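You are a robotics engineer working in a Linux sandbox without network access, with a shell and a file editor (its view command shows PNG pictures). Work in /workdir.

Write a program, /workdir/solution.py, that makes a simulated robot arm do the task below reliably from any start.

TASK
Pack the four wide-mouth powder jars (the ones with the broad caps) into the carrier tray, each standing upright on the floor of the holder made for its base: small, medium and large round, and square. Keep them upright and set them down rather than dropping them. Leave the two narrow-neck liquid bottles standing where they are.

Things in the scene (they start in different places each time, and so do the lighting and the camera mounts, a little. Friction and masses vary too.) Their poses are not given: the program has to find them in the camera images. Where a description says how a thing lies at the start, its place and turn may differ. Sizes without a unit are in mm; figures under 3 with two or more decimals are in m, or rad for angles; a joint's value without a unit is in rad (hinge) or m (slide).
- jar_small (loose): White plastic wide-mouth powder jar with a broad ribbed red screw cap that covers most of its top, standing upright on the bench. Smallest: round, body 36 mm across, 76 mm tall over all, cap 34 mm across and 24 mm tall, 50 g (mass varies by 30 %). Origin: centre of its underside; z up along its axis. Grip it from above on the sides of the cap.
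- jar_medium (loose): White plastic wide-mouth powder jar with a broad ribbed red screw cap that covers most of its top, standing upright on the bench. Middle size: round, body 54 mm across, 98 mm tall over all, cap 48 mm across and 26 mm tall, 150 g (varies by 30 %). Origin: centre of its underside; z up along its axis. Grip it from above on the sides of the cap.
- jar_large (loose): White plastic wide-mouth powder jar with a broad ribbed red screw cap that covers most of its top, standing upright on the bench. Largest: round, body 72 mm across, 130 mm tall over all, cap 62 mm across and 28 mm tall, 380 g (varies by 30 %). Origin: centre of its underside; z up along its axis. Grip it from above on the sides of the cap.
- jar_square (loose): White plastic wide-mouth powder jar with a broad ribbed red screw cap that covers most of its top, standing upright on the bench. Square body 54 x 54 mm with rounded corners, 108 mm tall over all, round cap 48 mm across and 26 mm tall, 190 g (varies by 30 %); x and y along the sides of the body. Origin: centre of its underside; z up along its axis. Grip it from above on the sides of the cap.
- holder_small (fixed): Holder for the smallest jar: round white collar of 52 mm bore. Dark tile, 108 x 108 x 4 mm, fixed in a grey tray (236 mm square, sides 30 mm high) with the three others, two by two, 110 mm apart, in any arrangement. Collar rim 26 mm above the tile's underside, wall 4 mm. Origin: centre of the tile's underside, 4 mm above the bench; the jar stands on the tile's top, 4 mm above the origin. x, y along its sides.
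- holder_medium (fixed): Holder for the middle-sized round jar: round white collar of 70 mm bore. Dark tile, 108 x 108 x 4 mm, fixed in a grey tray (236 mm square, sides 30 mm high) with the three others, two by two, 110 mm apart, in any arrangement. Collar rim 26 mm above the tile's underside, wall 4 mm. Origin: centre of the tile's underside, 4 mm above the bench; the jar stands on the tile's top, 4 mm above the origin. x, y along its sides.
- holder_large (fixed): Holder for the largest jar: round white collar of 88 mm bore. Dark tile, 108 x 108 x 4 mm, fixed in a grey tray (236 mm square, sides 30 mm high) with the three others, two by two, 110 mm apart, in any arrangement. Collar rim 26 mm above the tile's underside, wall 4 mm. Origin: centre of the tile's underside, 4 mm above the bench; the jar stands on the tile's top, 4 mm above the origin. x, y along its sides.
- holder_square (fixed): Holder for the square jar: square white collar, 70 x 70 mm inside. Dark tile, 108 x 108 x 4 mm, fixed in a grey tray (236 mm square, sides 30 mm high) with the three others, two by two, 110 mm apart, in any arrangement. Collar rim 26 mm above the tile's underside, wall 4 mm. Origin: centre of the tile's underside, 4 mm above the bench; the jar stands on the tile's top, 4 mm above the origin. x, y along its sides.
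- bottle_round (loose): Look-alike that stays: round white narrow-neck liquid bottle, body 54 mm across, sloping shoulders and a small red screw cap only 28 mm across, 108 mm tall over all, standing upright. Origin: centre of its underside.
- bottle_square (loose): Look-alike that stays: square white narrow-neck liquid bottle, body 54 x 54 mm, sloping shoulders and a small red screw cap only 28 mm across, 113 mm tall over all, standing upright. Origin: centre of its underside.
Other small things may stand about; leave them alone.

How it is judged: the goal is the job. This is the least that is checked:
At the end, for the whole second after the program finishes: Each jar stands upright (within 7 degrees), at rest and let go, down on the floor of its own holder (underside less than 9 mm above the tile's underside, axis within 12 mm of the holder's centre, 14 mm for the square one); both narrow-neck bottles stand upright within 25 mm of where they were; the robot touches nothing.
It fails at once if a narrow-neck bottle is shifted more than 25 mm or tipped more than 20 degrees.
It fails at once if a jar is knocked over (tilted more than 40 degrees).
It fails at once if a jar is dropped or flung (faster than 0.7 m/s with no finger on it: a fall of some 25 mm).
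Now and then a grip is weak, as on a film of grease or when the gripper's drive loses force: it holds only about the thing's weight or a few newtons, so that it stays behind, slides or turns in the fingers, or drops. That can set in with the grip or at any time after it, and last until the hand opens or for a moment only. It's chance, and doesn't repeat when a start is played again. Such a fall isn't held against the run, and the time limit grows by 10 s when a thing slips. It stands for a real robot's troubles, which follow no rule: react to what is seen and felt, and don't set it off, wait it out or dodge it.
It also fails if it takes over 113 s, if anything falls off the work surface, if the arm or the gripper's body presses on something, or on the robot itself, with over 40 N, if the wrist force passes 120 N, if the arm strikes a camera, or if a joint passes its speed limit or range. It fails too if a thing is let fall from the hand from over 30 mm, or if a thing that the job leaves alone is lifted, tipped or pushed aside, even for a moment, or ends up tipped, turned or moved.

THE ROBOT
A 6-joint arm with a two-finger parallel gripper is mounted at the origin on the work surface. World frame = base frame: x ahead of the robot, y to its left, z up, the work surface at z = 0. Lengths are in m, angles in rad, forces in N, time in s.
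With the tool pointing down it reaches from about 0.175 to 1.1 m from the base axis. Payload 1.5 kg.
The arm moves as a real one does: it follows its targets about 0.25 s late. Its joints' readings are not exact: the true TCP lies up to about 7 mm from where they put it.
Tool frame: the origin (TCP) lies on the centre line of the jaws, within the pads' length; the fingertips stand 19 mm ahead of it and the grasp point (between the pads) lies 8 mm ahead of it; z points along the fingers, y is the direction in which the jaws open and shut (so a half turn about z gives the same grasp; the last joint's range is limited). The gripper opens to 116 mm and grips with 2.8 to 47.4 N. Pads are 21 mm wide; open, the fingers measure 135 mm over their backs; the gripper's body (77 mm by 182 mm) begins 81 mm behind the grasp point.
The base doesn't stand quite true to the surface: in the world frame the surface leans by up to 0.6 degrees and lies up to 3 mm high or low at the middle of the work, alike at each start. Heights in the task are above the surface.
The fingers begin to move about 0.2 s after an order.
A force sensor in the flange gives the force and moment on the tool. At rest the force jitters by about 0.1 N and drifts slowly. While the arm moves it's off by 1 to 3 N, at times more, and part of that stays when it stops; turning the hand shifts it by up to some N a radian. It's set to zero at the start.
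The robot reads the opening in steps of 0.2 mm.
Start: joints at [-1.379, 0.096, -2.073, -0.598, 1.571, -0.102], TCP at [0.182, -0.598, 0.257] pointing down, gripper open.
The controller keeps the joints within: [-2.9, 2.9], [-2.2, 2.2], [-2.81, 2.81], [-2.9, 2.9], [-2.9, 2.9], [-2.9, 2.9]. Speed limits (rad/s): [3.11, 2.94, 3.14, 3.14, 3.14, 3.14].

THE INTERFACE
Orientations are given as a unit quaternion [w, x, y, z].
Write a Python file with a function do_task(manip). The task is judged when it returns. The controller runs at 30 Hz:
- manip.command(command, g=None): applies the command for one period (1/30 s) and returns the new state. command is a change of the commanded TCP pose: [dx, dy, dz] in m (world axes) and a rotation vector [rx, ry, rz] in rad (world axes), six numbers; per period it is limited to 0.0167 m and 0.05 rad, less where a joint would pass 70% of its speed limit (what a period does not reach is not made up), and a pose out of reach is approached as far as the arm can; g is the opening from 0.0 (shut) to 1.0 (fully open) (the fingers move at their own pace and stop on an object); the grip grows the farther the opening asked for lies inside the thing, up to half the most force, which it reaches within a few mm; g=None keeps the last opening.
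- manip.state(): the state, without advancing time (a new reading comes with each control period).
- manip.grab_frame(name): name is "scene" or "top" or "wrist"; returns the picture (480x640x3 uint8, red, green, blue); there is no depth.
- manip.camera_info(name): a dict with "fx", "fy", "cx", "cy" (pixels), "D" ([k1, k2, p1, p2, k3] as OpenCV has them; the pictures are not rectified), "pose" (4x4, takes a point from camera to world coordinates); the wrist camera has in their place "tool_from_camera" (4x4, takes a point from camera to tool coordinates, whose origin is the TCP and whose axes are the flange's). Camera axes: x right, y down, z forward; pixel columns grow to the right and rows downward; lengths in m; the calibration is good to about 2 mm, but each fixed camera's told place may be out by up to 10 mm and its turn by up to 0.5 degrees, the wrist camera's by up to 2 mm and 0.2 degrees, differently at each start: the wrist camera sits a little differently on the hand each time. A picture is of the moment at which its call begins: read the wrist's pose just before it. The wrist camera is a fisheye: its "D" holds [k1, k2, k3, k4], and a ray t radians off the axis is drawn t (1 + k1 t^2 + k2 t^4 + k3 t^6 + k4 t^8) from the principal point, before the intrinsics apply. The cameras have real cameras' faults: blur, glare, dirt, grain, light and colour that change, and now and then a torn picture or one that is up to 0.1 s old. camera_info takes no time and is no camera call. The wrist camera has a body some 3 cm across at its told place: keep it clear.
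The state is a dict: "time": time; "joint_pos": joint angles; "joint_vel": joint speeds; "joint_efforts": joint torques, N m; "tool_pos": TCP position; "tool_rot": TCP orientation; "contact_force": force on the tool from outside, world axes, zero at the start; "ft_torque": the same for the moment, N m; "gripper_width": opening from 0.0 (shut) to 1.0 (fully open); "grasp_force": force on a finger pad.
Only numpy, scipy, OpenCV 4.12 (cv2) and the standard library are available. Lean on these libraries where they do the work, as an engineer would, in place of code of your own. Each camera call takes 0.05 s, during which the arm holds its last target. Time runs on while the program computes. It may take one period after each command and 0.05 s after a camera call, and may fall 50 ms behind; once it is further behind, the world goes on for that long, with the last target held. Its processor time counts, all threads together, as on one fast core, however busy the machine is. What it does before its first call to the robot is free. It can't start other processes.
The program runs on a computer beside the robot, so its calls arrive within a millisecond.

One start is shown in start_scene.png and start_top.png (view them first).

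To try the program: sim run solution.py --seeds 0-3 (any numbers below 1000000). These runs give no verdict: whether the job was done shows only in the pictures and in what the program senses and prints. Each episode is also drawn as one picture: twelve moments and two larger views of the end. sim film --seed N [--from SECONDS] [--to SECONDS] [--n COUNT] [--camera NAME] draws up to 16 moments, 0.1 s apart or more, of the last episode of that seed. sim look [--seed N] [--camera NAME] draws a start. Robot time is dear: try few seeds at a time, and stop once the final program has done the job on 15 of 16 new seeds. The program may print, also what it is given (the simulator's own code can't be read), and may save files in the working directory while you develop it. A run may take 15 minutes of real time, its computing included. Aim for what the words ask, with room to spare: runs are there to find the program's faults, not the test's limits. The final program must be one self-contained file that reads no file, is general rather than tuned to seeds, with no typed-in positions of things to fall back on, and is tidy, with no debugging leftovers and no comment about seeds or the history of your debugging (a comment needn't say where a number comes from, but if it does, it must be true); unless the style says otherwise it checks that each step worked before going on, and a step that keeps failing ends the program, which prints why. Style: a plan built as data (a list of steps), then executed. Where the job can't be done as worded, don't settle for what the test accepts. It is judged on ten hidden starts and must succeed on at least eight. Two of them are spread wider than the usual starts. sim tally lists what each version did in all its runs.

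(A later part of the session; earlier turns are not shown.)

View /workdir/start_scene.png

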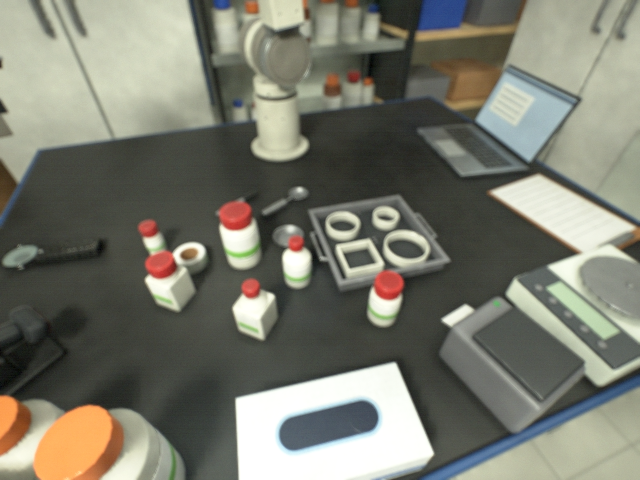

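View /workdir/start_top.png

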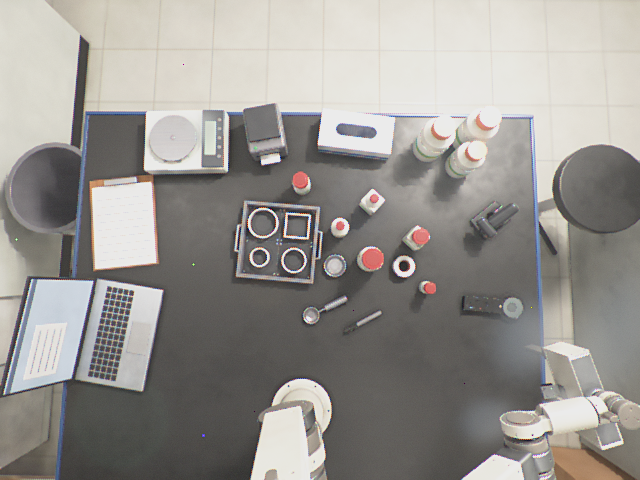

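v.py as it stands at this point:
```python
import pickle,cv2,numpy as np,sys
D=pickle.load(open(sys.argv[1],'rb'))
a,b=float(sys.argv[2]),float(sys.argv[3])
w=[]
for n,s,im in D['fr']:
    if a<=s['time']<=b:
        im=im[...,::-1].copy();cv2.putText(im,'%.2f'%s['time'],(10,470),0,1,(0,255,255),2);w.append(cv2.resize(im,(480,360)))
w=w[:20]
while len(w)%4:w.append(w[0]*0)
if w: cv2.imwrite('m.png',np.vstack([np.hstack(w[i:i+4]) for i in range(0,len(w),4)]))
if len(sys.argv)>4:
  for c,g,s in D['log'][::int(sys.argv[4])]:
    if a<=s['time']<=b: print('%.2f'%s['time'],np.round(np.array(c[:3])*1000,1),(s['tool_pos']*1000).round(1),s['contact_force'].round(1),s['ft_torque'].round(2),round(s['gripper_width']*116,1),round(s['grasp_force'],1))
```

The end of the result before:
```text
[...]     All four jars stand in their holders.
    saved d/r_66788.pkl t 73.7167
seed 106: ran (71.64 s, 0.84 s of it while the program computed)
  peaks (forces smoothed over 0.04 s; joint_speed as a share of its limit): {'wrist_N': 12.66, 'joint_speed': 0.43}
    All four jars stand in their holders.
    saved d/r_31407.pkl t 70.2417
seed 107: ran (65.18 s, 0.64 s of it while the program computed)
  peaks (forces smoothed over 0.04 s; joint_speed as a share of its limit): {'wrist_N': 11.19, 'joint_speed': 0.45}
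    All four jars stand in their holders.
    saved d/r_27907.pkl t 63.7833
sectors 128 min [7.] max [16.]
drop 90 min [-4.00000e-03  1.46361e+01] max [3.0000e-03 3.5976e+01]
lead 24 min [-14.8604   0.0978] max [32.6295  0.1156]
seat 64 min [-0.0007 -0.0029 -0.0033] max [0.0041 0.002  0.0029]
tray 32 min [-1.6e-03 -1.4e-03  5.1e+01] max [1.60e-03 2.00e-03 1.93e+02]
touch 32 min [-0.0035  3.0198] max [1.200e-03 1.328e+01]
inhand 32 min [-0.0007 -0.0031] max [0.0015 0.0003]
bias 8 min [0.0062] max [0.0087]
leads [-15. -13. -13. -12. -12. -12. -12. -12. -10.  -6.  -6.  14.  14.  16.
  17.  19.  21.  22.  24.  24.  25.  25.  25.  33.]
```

```bash
cd /workdir; cat > t7.py <<'E'
import pickle,re,sys,numpy as np,cv2
t=open(sys.argv[1]).read()
for f in re.findall(r'saved (\S+)',t):
    D=pickle.load(open(f,'rb'));g0=1;ev=[];since=0
    for c,g,s in D['log']:
        if g is not None:
            if g!=g0: since=s['time']
            g0=g
        if s['gripper_width']-g0>0.05 and s['time']-since>0.7 and s['grasp_force']<21: ev.append((round(s['time'],1),round(s['grasp_force'],1)))
    print(f,len(ev),ev[:3],ev[-1:])
ims=[]
for f in re.findall(r'picture: (\S+)',t):
    im=cv2.imread(f)[675:]; ims.append(cv2.resize(np.hstack([im[:,:600],cv2.resize(im[100:325,680:1130],(900,450))]),None,fx=.62,fy=.62,interpolation=cv2.INTER_AREA))
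if len(ims)%2: ims.append(ims[0]*0)
cv2.imwrite('m.png',np.vstack([np.hstack(ims[i:i+2]) for i in range(0,len(ims),2)]))
E
python3 t7.py o3.txt; grep -E ">> lift" o3.txt | grep -v 0.048
```

View /workdir/m.png

```text
d/r_4986.pkl 0 [] []
d/r_9635.pkl 0 [] []
d/r_351.pkl 0 [] []
d/r_81375.pkl 0 [] []
d/r_90694.pkl 0 [] []
d/r_66788.pkl 197 [(30.9, 18.0), (30.9, 17.9), (31.0, 17.8)] [(37.5, 17.8)]
d/r_31407.pkl 0 [] []
d/r_27907.pkl 0 [] []
    >> lift square (0.15920782761095767,) 39.96
```

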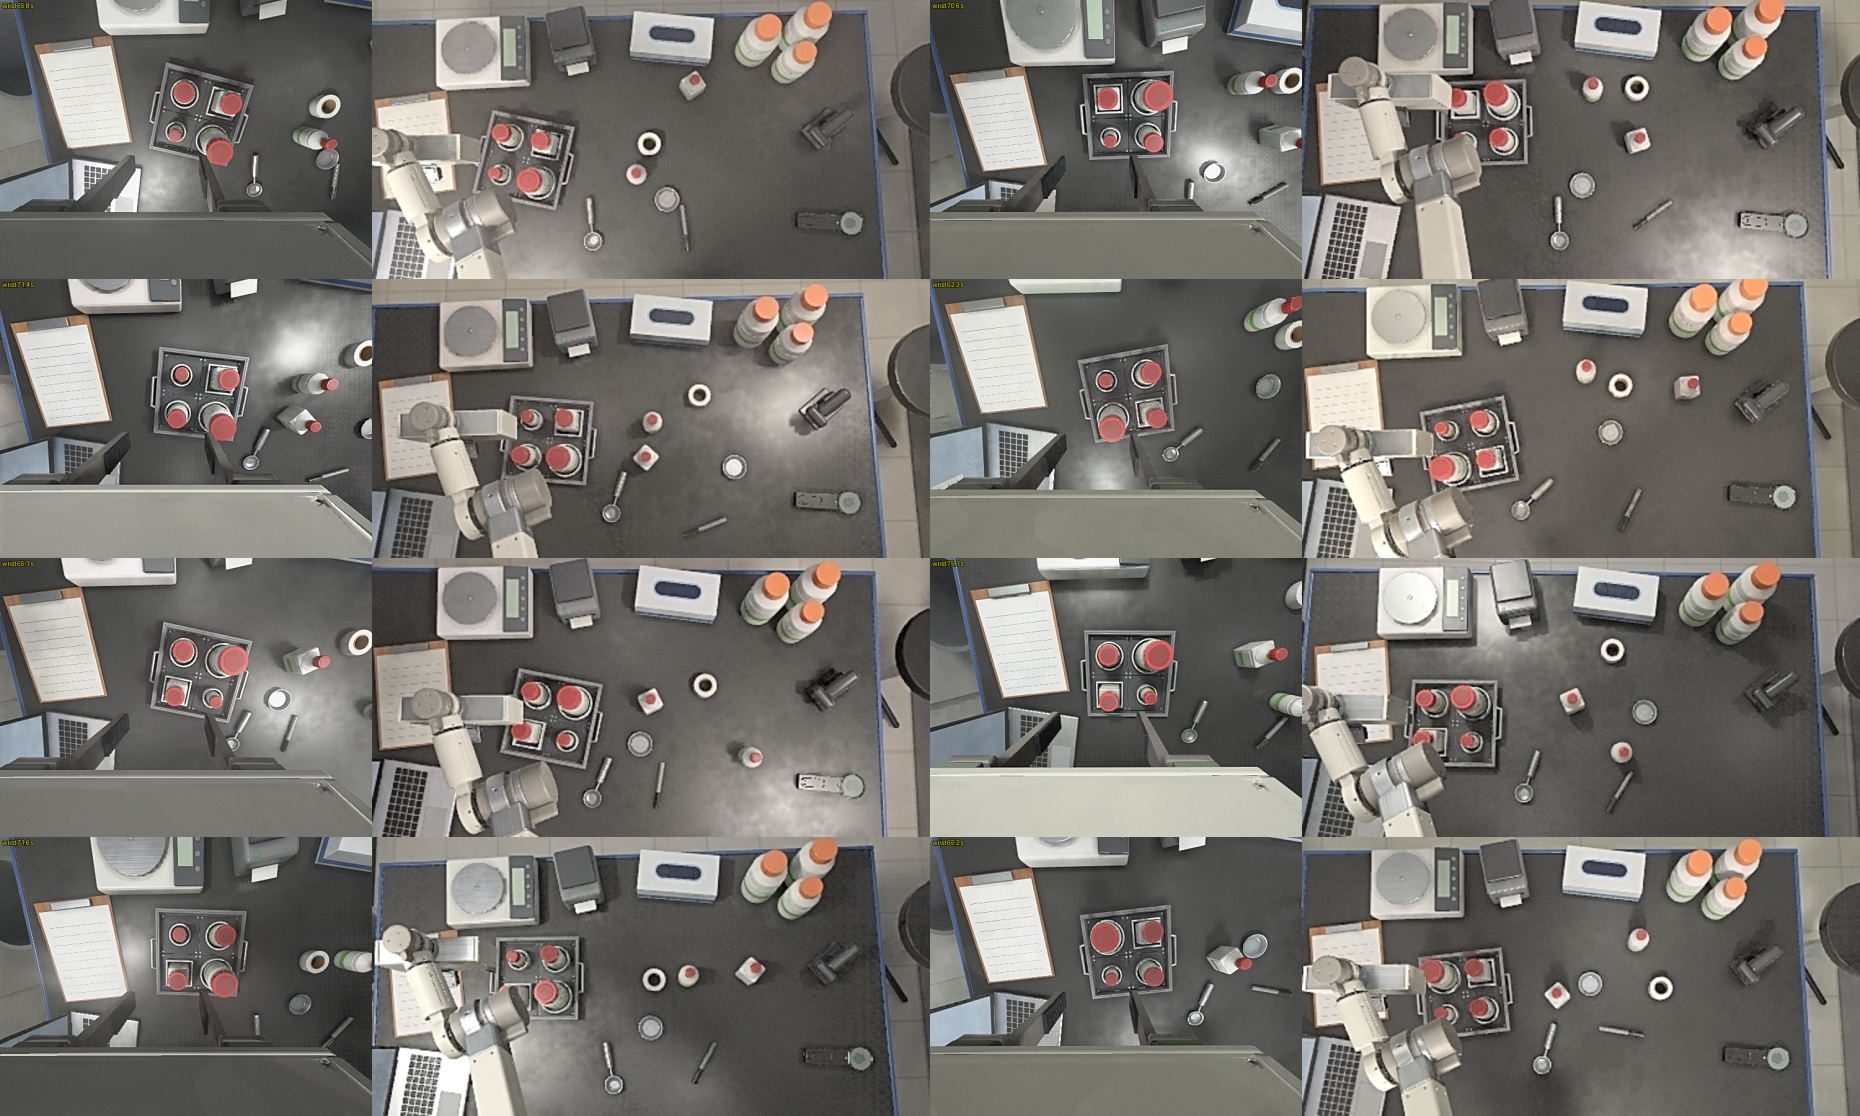

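```bash
cd /workdir; cat src.py > injA.py; cat >> injA.py <<'E'
_s=Job.scan_overhead
def s(self): _s(self); self.tray=None
Job.scan_overhead=s
_l=Job.line_up; C=Counter()
def l(self,name):
    _l(self,name); C['l']+=1
    if C['l']==2: self.arm.move(self.arm.target+(0.013,0.004,0)); self.arm.settle()
Job.line_up=l
_w=Job.grip_weak
def w(self):
    if self.held and not C['w'] and self.arm.pos[2]>self.held.origin.top+0.012: C['w']=1; return True
    return _w(self)
Job.grip_weak=w
E
cat rec.py >> injA.py
cat src.py > injB.py; cat >> injB.py <<'E'
_c=Job.carry; C=Counter()
def c(self,name,corners,yaw):
    C['c']+=1
    if C['c'] in (1,3):
        arm=self.arm; t=arm.tick; n=[0]; k=self.jars[name].kind
        def tick(shift=(0,0,0),turn=0.0,opening=None):
            n[0]+=1
            if n[0]==20: opening=2*k.cap_r+0.002
            if n[0]==29: opening=2*k.cap_r-0.012; del arm.tick
            t(shift,turn,opening)
        arm.tick=tick
    _c(self,name,corners,yaw)
Job.carry=c
E
cat rec.py >> injB.py
sim run injA.py --seeds 103 > o4.txt; sim run injB.py --seeds 104 >> o4.txt;  grep -vE "^    (sectors|lead|drop|inhand)" o4.txt | cut -c1-210
```

```text
seed 103: ran (99.18 s, 1.08 s of it while the program computed)
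  peaks (forces smoothed over 0.04 s; joint_speed as a share of its limit): {'wrist_N': 33.72, 'joint_speed': 0.29}
  printed:
    >> scan_overhead None () 0.0
    find (0.89708483, Tray(xy=array([0.4775, 0.2475]), yaw=0.15707963267948966, names=('small', 'large', 'square', 'medium'), bench=0.0), 0.43990195)
    >> survey_things None () 0.0
    >> survey_gaps None () 5.91
    [('medium', array([ 0.5904, -0.1157]), 0.1015), ('square', array([ 0.5437, -0.309 ]), 0.1086), ('large', array([0.4932, 0.0136]), 0.1288), ('small', array([ 0.4919, -0.0925]), 0.0787)] [(array([ 0.683 , -0.
    >> survey_tray None () 5.91
    5.9 s: survey_tray (scene) failed: the tray has not been sighted
    >> search_tray None () 5.91
    find (0.95709825, Tray(xy=array([0.4734, 0.2251]), yaw=0.15707963267948966, names=('small', 'large', 'square', 'medium'), bench=0.0), 0.46107507)
    >> survey_tray None () 7.97
    find (1.1496055, Tray(xy=array([0.4764, 0.2261]), yaw=0.15707963267948966, names=('small', 'large', 'square', 'medium'), bench=0.0), 0.5557278)
    bias 0.006487161073980646 Tray(xy=array([0.4765, 0.2257]), yaw=0.1656263902861271, names=('small', 'large', 'square', 'medium'), bench=-0.0053096773164973965) 219
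    >> aim large (0.0,) 9.31
    >> grip large () 10.98
    >> lift large (0.048,) 13.17
    14.3 s: lift (large) failed: the grip has gone weak
    >> put_back large (-0.006015956379665413,) 14.28
    touch -6.022095137558914e-07 11.240437230519646
    >> let_go large () 15.57
    >> find_again large () 16.93
    [CapFit(xy=array([ 0.5884, -0.1164]), top=0.09906171165633343, radius=0.023377160777009583, share=0.953125), None, CapFit(xy=array([0.4947, 0.0094]), top=0.13400695634132692, radius=0.029648133942448435, sh
    seat large [ 0.0815 -0.2615] -0.00517052741615634
    >> aim large (0.0,) 19.32
    >> grip large () 20.69
    >> lift large (0.048,) 22.91
    24.3 s: lift (large) failed: the jar has left the fingers
    >> let_go large () 24.29
    >> find_again large () 25.66
    [None, CapFit(xy=array([ 0.5886, -0.117 ]), top=0.09754132018928383, radius=0.02359401730576681, share=0.953125), None, CapFit(xy=array([0.4923, 0.0076]), top=0.1316307017803472, radius=0.029866857670841185
    seat large [ 0.0791 -0.2633] -0.007546781977136069
    >> aim large (0.0,) 28.04
    >> grip large () 29.52
    >> lift large (0.048,) 31.74
    >> carry large (array([[0.4132, 0.2709]]), 0.0) 32.69
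    >> line_up large () 34.84
    tray [-0.     -0.0009] 184
    >> set_down large () 35.29
    touch 0.003108561236975338 9.985269219477837
    >> let_go large () 36.89
    >> check_centred large () 38.21
    seat large [0.0006 0.0001] 0.0
    >> aim small (0.0,) 38.51
    >> grip small () 40.36
    >> lift small (0.048,) 42.81
    >> carry small (array([[0.5217, 0.289 ]]), 0.0) 43.73
    >> line_up small () 46.67
    tray [-0.0001 -0.0001] 123
    >> set_down small () 47.62
    touch 0.021573393370824673 29.570780090808853
    48.5 s: set_down (small) failed: the jar came to rest 22 mm above the holder's floor
    >> hoist small (0.048,) 48.52
    >> carry small (array([[ 0.4919, -0.0925]]), 0.0) 49.17
    >> put_back small (-0.004863151780942224,) 52.11
    touch -0.00021926454262156947 7.110088337559967
    >> let_go small () 54.42
    >> find_again small () 56.06
    [None, CapFit(xy=array([ 0.5893, -0.1159]), top=0.10034465162609, radius=0.023180211086693065, share=1.0), None, CapFit(xy=array([ 0.4942, -0.0942]), top=0.07872730477845667, radius=0.01677494910095966, sha
    seat small [-0.0275 -0.3832] -0.006450178979026569
    >> aim small (0.0,) 58.48
    >> grip small () 59.82
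    >> lift small (0.048,) 62.2
    >> carry small (array([[0.5217, 0.289 ]]), 0.0) 63.15
    >> line_up small () 66.1
    tray [-0.0001 -0.0001] 121
    >> set_down small () 66.52
    touch 4.5677385198783504e-05 6.70707079833505
    >> let_go small () 68.32
    >> check_centred small () 69.93
    seat small [-0.0006  0.    ] 0.0
    >> aim medium (0.0,) 70.2
    >> grip medium () 72.15
    >> lift medium (0.048,) 74.5
    >> carry medium (array([[0.5398, 0.1805]]), 0.0) 75.38
    >> line_up medium () 77.7
    tray [0.0005 0.0013] 66
    >> set_down medium () 78.38
    touch 0.00028968764549283654 9.249888916975575
    >> let_go medium () 80.15
    >> check_centred medium () 81.67
    seat medium [0.0011 0.0016] 0.0
    >> aim square (0.0,) 81.97
    yaw 0.20727408465313693 0.1999703364690533 21.144478
    >> grip square () 84.15
    >> lift square (0.048,) 86.43
    >> carry square (array([[0.4313, 0.1624]]), -0.04164769436700988) 87.32
    >> line_up square () 91.03
    tray [0.0011 0.0002] 127
    >> set_down square () 91.52
    touch -0.0005191423040239451 5.052893314520941
    >> let_go square () 93.32
    >> check_centred square () 94.8
    seat square [0.002  0.0006] 0.0
    >> view_tray None () 95.13
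    >> check_seated small () 97.7
    seat small [ 0.0012 -0.0007] 7.072129866103616e-05
    >> check_seated medium () 97.7
    seat medium [ 0.0019 -0.0001] 0.0010461748373499502
    >> check_seated large () 97.7
    seat large [0.0027 0.0001] 0.0002057181111243256
    >> check_seated square () 97.7
    seat square [0.0035 0.0001] 0.0023376682516347003
    All four jars stand in their holders.
    saved d/r_81375.pkl t 97.75
seed 103 drawn, picture: /workdir/pics/film_30_103.png
1 run
seed 104: ran (29.3 s, 0.78 s of it while the program computed)
  peaks (forces smoothed over 0.04 s; joint_speed as a share of its limit): {'wrist_N': 1.18, 'joint_speed': 0.36}
  printed:
    >> scan_overhead None () 0.0
    find (0.97208095, Tray(xy=array([0.5015, 0.1965]), yaw=-0.15707963267948966, names=('medium', 'square', 'small', 'large'), bench=0.0), 0.473751)
    >> survey_things None () 0.0
    >> survey_gaps None () 6.28
    [('small', array([ 0.5191, -0.2355]), 0.0805), ('medium', array([ 0.4772, -0.3145]), 0.101), ('large', array([ 0.3704, -0.2143]), 0.1303), ('square', array([ 0.6848, -0.1707]), 0.1106)] [(array([ 0.5547, -0
    >> survey_tray None () 6.28
    find (1.1772115, Tray(xy=array([0.5085, 0.1895]), yaw=-0.20943951023931956, names=('medium', 'square', 'small', 'large'), bench=0.0), 0.57751805)
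    bias 0.00747809545941223 Tray(xy=array([0.5078, 0.1893]), yaw=-0.19936793702032643, names=('medium', 'square', 'small', 'large'), bench=-0.0049306409420625625) 208
    >> aim small (0.3490658503988659,) 8.2
    >> grip small () 10.42
    >> lift small (0.048,) 12.87
    >> carry small (array([[ 0.4466, -0.1703],
           [ 0.443 ,  0.1463]]), 0.3490658503988659) 13.75
    15.0 s: carry (small) failed: the jar has left the fingers
    >> let_go small () 15.03
    >> find_again small () 16.5
    [CapFit(xy=array([ 0.554 , -0.0864]), top=0.11462101597071118, radius=0.012558954392481416, share=0.916083916083916), CapFit(xy=array([ 0.4759, -0.3162]), top=0.09456337301554792, radius=0.02480337676792707
    18.9 s: find_again (small) failed: it is not seen standing near where it was last; it may have fallen over
    >> let_go small () 18.88
    >> find_again small () 19.54
    [CapFit(xy=array([ 0.5542, -0.085 ]), top=0.1109614195905302, radius=0.01289468210045026, share=0.9398496240601504), CapFit(xy=array([ 0.4758, -0.314 ]), top=0.09975067604489478, radius=0.02466059419597967,
    21.9 s: find_again (small) failed: it is not seen standing near where it was last; it may have fallen over
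    >> let_go small () 21.86
    >> find_again small () 22.5
    [CapFit(xy=array([ 0.5546, -0.086 ]), top=0.114345508874283, radius=0.012637396092219014, share=1.0), None, None, None]
    24.9 s: find_again (small) failed: it is not seen standing near where it was last; it may have fallen over
    >> let_go small () 24.92
    >> find_again small () 25.55
    [CapFit(xy=array([ 0.5546, -0.0868]), top=0.11603531597580448, radius=0.012680164956141767, share=1.0), None, None, None]
    27.9 s: find_again (small) failed: it is not seen standing near where it was last; it may have fallen over
    Giving up: find_again (small) keeps failing.
    saved d/r_90694.pkl t 28.0
seed 104 drawn, picture: /workdir/pics/film_31_104.png
1 run
```

```bash
cd /workdir; python3 v.py d/r_81375.pkl 22.7 24.5 1 | cut -c1-120; python3 v.py d/r_90694.pkl 14.2 15.2 1; python3 v.py d/r_90694.pkl 12 30; sim film --seed 104 --from 14.3 --to 15.9 --n 16 --camera scene
```

View /workdir/m.png

```text
22.71 [0 0 0] [493.3   9.2 123.5] [-1.8  3.2 -0.2] [ 0.13  0.06 -0.  ] 69.3 0.0
22.74 [0 0 0] [493.3   9.2 123.5] [-1.9  3.4 -0.1] [ 0.14  0.08 -0.01] 65.2 0.1
22.77 [0 0 0] [493.4   9.2 123.5] [-1.9  2.4 -0.1] [ 0.06  0.07 -0.02] 60.8 0.1
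22.81 [0 0 0] [493.3   9.1 123.5] [-1.7  3.1 -0.8] [0.09 0.04 0.  ] 60.2 23.7
22.84 [0 0 0] [493.3   9.1 123.5] [-1.8  2.9 -0.8] [ 0.07  0.03 -0.  ] 60.2 23.7
22.88 [0 0 0] [493.3   9.1 123.5] [-1.6  2.9 -0.5] [ 0.07  0.05 -0.01] 60.2 23.7
22.91 [0 0 0] [493.4   9.1 123.5] [-1.6  3.  -0.5] [ 0.07  0.05 -0.01] 60.2 23.7
22.99 [0.  0.  0.6] [493.4   9.1 123.5] [-1.5  3.6 -0.1] [0.19 0.03 0.04] 60.0 22.1
23.02 [0.  0.  1.7] [493.4   9.1 123.5] [-1.5  3.4  0. ] [ 0.21  0.03 -0.02] 60.0 19.4
23.06 [0.  0.  2.7] [493.4   9.1 123.5] [-1.7  3.4 -0.1] [ 0.2   0.04 -0.03] 60.0 18.8
23.09 [0.  0.  3.4] [493.4   9.1 123.5] [-1.6  3.4  0.1] [ 0.21  0.03 -0.03] 60.0 18.7
23.12 [0. 0. 4.] [493.4   9.1 123.5] [-1.7  3.2  0. ] [ 0.22  0.05 -0.03] 60.0 18.7
23.16 [0.  0.  4.5] [493.3   9.1 123.5] [-1.3  3.3 -1.8] [ 0.2  -0.   -0.01] 60.0 18.7
23.19 [0.  0.  4.7] [492.9   9.2 123.8] [-0.7  3.2 -1.7] [ 0.16 -0.06 -0.01] 60.0 18.7
23.23 [0.  0.  4.8] [492.    9.3 124.3] [-1.3  3.5 -2.5] [ 0.14 -0.02  0.02] 60.0 18.7
23.26 [0.  0.  4.7] [490.9   9.4 125.5] [-1.4  3.  -3.2] [ 0.13  0.01 -0.01] 60.0 18.7
23.29 [0.  0.  4.5] [489.9   9.5 127.5] [-1.3  3.  -2.7] [ 0.12 -0.01  0.01] 60.0 18.7
23.32 [0. 0. 4.] [489.1   9.6 130.1] [-1.2  3.  -2.6] [0.12 0.02 0.01] 60.0 18.7
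23.36 [0.  0.  3.4] [488.3   9.7 133.3] [-1.4  2.4 -2.8] [ 0.1   0.05 -0.02] 60.0 18.7
23.39 [0.  0.  2.7] [488.    9.7 137. ] [-1.8  1.6 -3. ] [0.08 0.06 0.  ] 59.8 18.7
23.43 [0.  0.  1.7] [488.    9.7 140.9] [-1.4  2.8 -2.1] [0.08 0.07 0.02] 59.3 18.6
23.46 [0.  0.  0.6] [488.4   9.7 145.1] [-1.6  3.2 -0.5] [ 0.15  0.06 -0.  ] 55.1 0.0
23.49 [  0.   0. -15.] [489.    9.6 149.2] [-1.4  3.5 -0. ] [ 0.14  0.05 -0.  ] 52.4 0.0
23.52 [  0.    0.  -10.6] [489.6   9.5 153. ] [-1.3  3.2 -0.1] [ 0.16  0.06 -0.  ] 51.3 0.0
23.56 [0 0 0] [490.6   9.4 156.1] [-1.7  3.3  0.5] [0.16 0.08 0.01] 50.5 0.0
23.59 [0 0 0] [491.7   9.3 157.8] [-1.   3.4  1.4] [ 0.14  0.02 -0.  ] 50.3 0.0
23.62 [0 0 0] [492.    9.3 157.7] [-1.5  3.1  0.3] [ 0.14  0.07 -0.01] 50.2 0.0
23.66 [0 0 0] [491.9   9.3 156.7] [-2.4  3.4 -0.8] [0.15 0.12 0.01] 50.2 0.0
23.69 [0 0 0] [492.2   9.2 155.5] [-2.   3.3  0. ] [0.15 0.07 0.  ] 50.0 0.0
23.73 [0 0 0] [492.7   9.2 154.2] [-1.4  3.3  0.4] [ 0.15  0.05 -0.01] 50.0 0.0
23.76 [0 0 0] [493.2   9.1 152.8] [-1.5  4.  -0.3] [0.15 0.07 0.  ] 50.0 0.0
23.79 [0 0 0] [493.4   9.1 151.5] [-1.5  3.7 -0.1] [ 0.13  0.05 -0.  ] 50.0 0.0
23.82 [0 0 0] [493.6   9.1 150.3] [-1.7  3.1 -0. ] [ 0.12  0.05 -0.01] 50.0 0.0
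23.86 [0 0 0] [493.8   9.1 149.3] [-2.1  3.4  0.1] [ 0.12  0.06 -0.02] 50.0 0.0
23.89 [0 0 0] [494.    9.  148.7] [-1.7  3.3 -0.5] [ 0.15  0.07 -0.  ] 50.0 0.0
23.93 [0 0 0] [494.2   9.  148.2] [-2.1  3.4  0. ] [ 0.14  0.06 -0.01] 50.0 0.0
23.96 [0 0 0] [494.4   9.  148. ] [-2.   3.2 -0.2] [ 0.14  0.06 -0.  ] 50.0 0.0
23.99 [0 0 0] [494.5   9.  147.8] [-2.1  3.3 -0. ] [ 0.14  0.07 -0.01] 50.0 0.0
24.02 [0 0 0] [494.7   9.  147.8] [-1.8  3.3  0.1] [ 0.15  0.07 -0.01] 50.0 0.0
24.06 [0 0 0] [494.8   8.9 147.7] [-2.   3.2  0.1] [ 0.15  0.07 -0.02] 50.0 0.0
24.09 [0 0 0] [494.9   8.9 147.7] [-2.   3.3 -0.1] [ 0.14  0.07 -0.02] 50.0 0.0
24.12 [0 0 0] [495.    8.9 147.7] [-2.1  3.2 -0. ] [ 0.13  0.07 -0.02] 50.0 0.0
24.16 [0 0 0] [495.1   8.9 147.7] [-1.8  3.4  0.2] [ 0.14  0.07 -0.02] 50.0 0.0
24.19 [0 0 0] [495.1   8.9 147.7] [-2.   3.5 -0.1] [ 0.14  0.07 -0.01] 50.0 0.0
24.23 [0 0 0] [495.2   8.9 147.7] [-1.8  3.5  0.1] [ 0.15  0.07 -0.01] 50.0 0.0
24.26 [0 0 0] [495.    8.9 147.5] [-2.   3.5 -0.1] [ 0.13  0.07 -0.02] 50.0 0.0
24.29 [0 0 0] [494.7   9.  147.3] [-2.   3.5 -0.2] [ 0.14  0.08 -0.01] 50.0 0.0
24.32 [0 0 0] [494.4   9.  147. ] [-2.   3.4 -0.2] [ 0.13  0.07 -0.01] 50.0 0.0
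24.36 [0 0 0] [494.1   9.  146.7] [-2.1  3.  -0. ] [ 0.15  0.07 -0.02] 50.0 0.0
24.39 [0 0 0] [493.8   9.1 146.5] [-1.9  3.5 -0.2] [ 0.14  0.07 -0.01] 50.0 0.0
24.43 [0 0 0] [493.6   9.2 146.3] [-1.7  3.2 -0.1] [ 0.15  0.07 -0.01] 50.0 0.0
24.46 [0 0 0] [493.5   9.2 146.2] [-2.   2.9 -0.3] [ 0.14  0.07 -0.  ] 50.0 0.0
24.49 [0 0 0] [493.5   9.2 146.1] [-1.9  3.3 -0. ] [ 0.14  0.06 -0.02] 50.0 0.0
14.20 [-3.7  3.4  0. ] [ 511.5 -232.2  124.2] [-1.3  2.7 -0.6] [-0.02 -0.03 -0.05] 32.3 23.7
14.23 [-3.7  3.5  0. ] [ 508.2 -230.   123.5] [-1.4  2.  -0.4] [-0.02 -0.01 -0.04] 32.3 23.7
14.27 [-3.8  3.5  0. ] [ 504.9 -227.4  123. ] [-1.4  2.1 -0.1] [-0.01 -0.   -0.04] 32.3 23.7
14.30 [-3.8  3.5  0. ] [ 501.6 -224.5  122.6] [-2.   2.1  0.2] [ 0.01 -0.   -0.05] 32.3 23.7
14.33 [-3.7  3.5  0. ] [ 498.3 -221.4  122.3] [-2.   2.4 -0.5] [ 0.01 -0.01 -0.03] 32.3 23.7
14.37 [-3.7  3.4  0. ] [ 495.  -218.   122.1] [-1.7  2.1 -0.5] [ 0.01 -0.01 -0.05] 32.3 23.7
14.40 [-3.5  3.3  0. ] [ 491.6 -214.5  122. ] [-0.9  2.5 -0.8] [ 0.02 -0.01 -0.04] 32.3 23.7
14.43 [-3.4  3.1  0. ] [ 488.3 -211.   122. ] [ 0.   2.5 -0.8] [ 0.   -0.   -0.04] 32.3 23.7
14.47 [-3.2  3.   0. ] [ 484.9 -207.5  122. ] [-1.2  2.6 -0. ] [ 0.01 -0.   -0.06] 32.3 23.7
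14.50 [-3.   2.7  0. ] [ 481.6 -204.   122. ] [-0.9  2.  -0.6] [ 0.03 -0.   -0.05] 32.3 23.7
14.53 [-2.7  2.5  0. ] [ 478.3 -200.5  122.1] [-1.4  1.9 -0.4] [ 0.01  0.01 -0.05] 32.3 23.7
14.57 [-2.4  2.2  0. ] [ 475.  -197.1  122.1] [-1.2  2.4  0.5] [ 0.02  0.01 -0.03] 32.3 23.7
14.60 [-2.   1.9  0. ] [ 471.7 -193.8  122.2] [-1.3  2.6  0.5] [ 0.02  0.01 -0.05] 32.3 23.7
14.63 [-1.7  1.5  0. ] [ 468.6 -190.7  122.2] [-1.8  2.9  0.3] [ 0.02  0.02 -0.04] 32.3 23.7
14.67 [-1.2  1.1  0. ] [ 465.6 -187.7  122.2] [-2.6  2.7  1.1] [ 0.03  0.01 -0.06] 33.8 0.0
14.70 [-0.8  0.7  0. ] [ 462.7 -185.   122.2] [-2.8  2.9 -0. ] [ 0.03  0.02 -0.05] 35.0 0.0
14.73 [-0.3  0.2  0. ] [ 460.1 -182.5  122.2] [-1.8  2.7 -0.1] [ 0.04  0.02 -0.05] 35.5 0.0
14.77 [0 0 0] [ 457.8 -180.2  122.2] [-2.   2.6 -0.1] [ 0.02  0.01 -0.03] 35.7 0.0
14.80 [-0.   0.2  0. ] [ 455.7 -178.3  122.2] [-1.7  2.8  0.2] [ 0.04  0.01 -0.05] 35.9 0.0
14.83 [-0.   0.5  0. ] [ 453.9 -176.6  122.2] [-1.8  2.7  0.1] [ 0.02  0.02 -0.04] 35.9 0.0
14.87 [-0.   0.9  0. ] [ 452.5 -175.3  122.2] [-1.9  2.4  0.3] [ 0.03  0.03 -0.04] 35.9 0.0
14.90 [-0.   1.2  0. ] [ 451.4 -174.2  122.1] [-2.   2.7  0.3] [ 0.02  0.02 -0.05] 35.9 0.0
14.93 [-0.   1.5  0. ] [ 450.5 -173.3  122.1] [-1.6  2.6 -0.1] [ 0.03  0.01 -0.05] 35.9 0.0
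14.97 [-0.   1.9  0. ] [ 449.9 -172.4  122.1] [-1.9  2.6 -0.3] [ 0.01  0.01 -0.04] 34.6 0.0
15.00 [-0.   2.2  0. ] [ 449.4 -171.6  122.1] [-2.2  2.5 -0.2] [ 0.02  0.   -0.05] 31.5 0.0
15.03 [-0.   2.5  0. ] [ 449.  -170.6  122. ] [-2.   2.5  0. ] [ 0.    0.01 -0.06] 27.9 0.0
15.07 [0 0 0] [ 448.7 -169.5  122. ] [-1.6  2.2  0.3] [-0.01  0.   -0.04] 24.9 0.0
15.10 [0 0 0] [ 448.4 -168.2  122. ] [-1.8  1.7 -0.1] [ 0.    0.01 -0.04] 23.4 0.0
15.13 [0 0 0] [ 448.1 -166.9  121.9] [-1.5  1.7  0.1] [ 0.02 -0.   -0.06] 22.8 0.0
15.17 [0 0 0] [ 447.9 -165.5  121.9] [-1.3  2.4 -0.1] [ 0.02  0.   -0.04] 22.4 0.0
15.20 [0 0 0] [ 447.7 -164.3  121.8] [-1.6  2.6 -0.3] [ 0.03 -0.   -0.04] 22.2 0.0
picture: /workdir/pics/part_0_104.png
```

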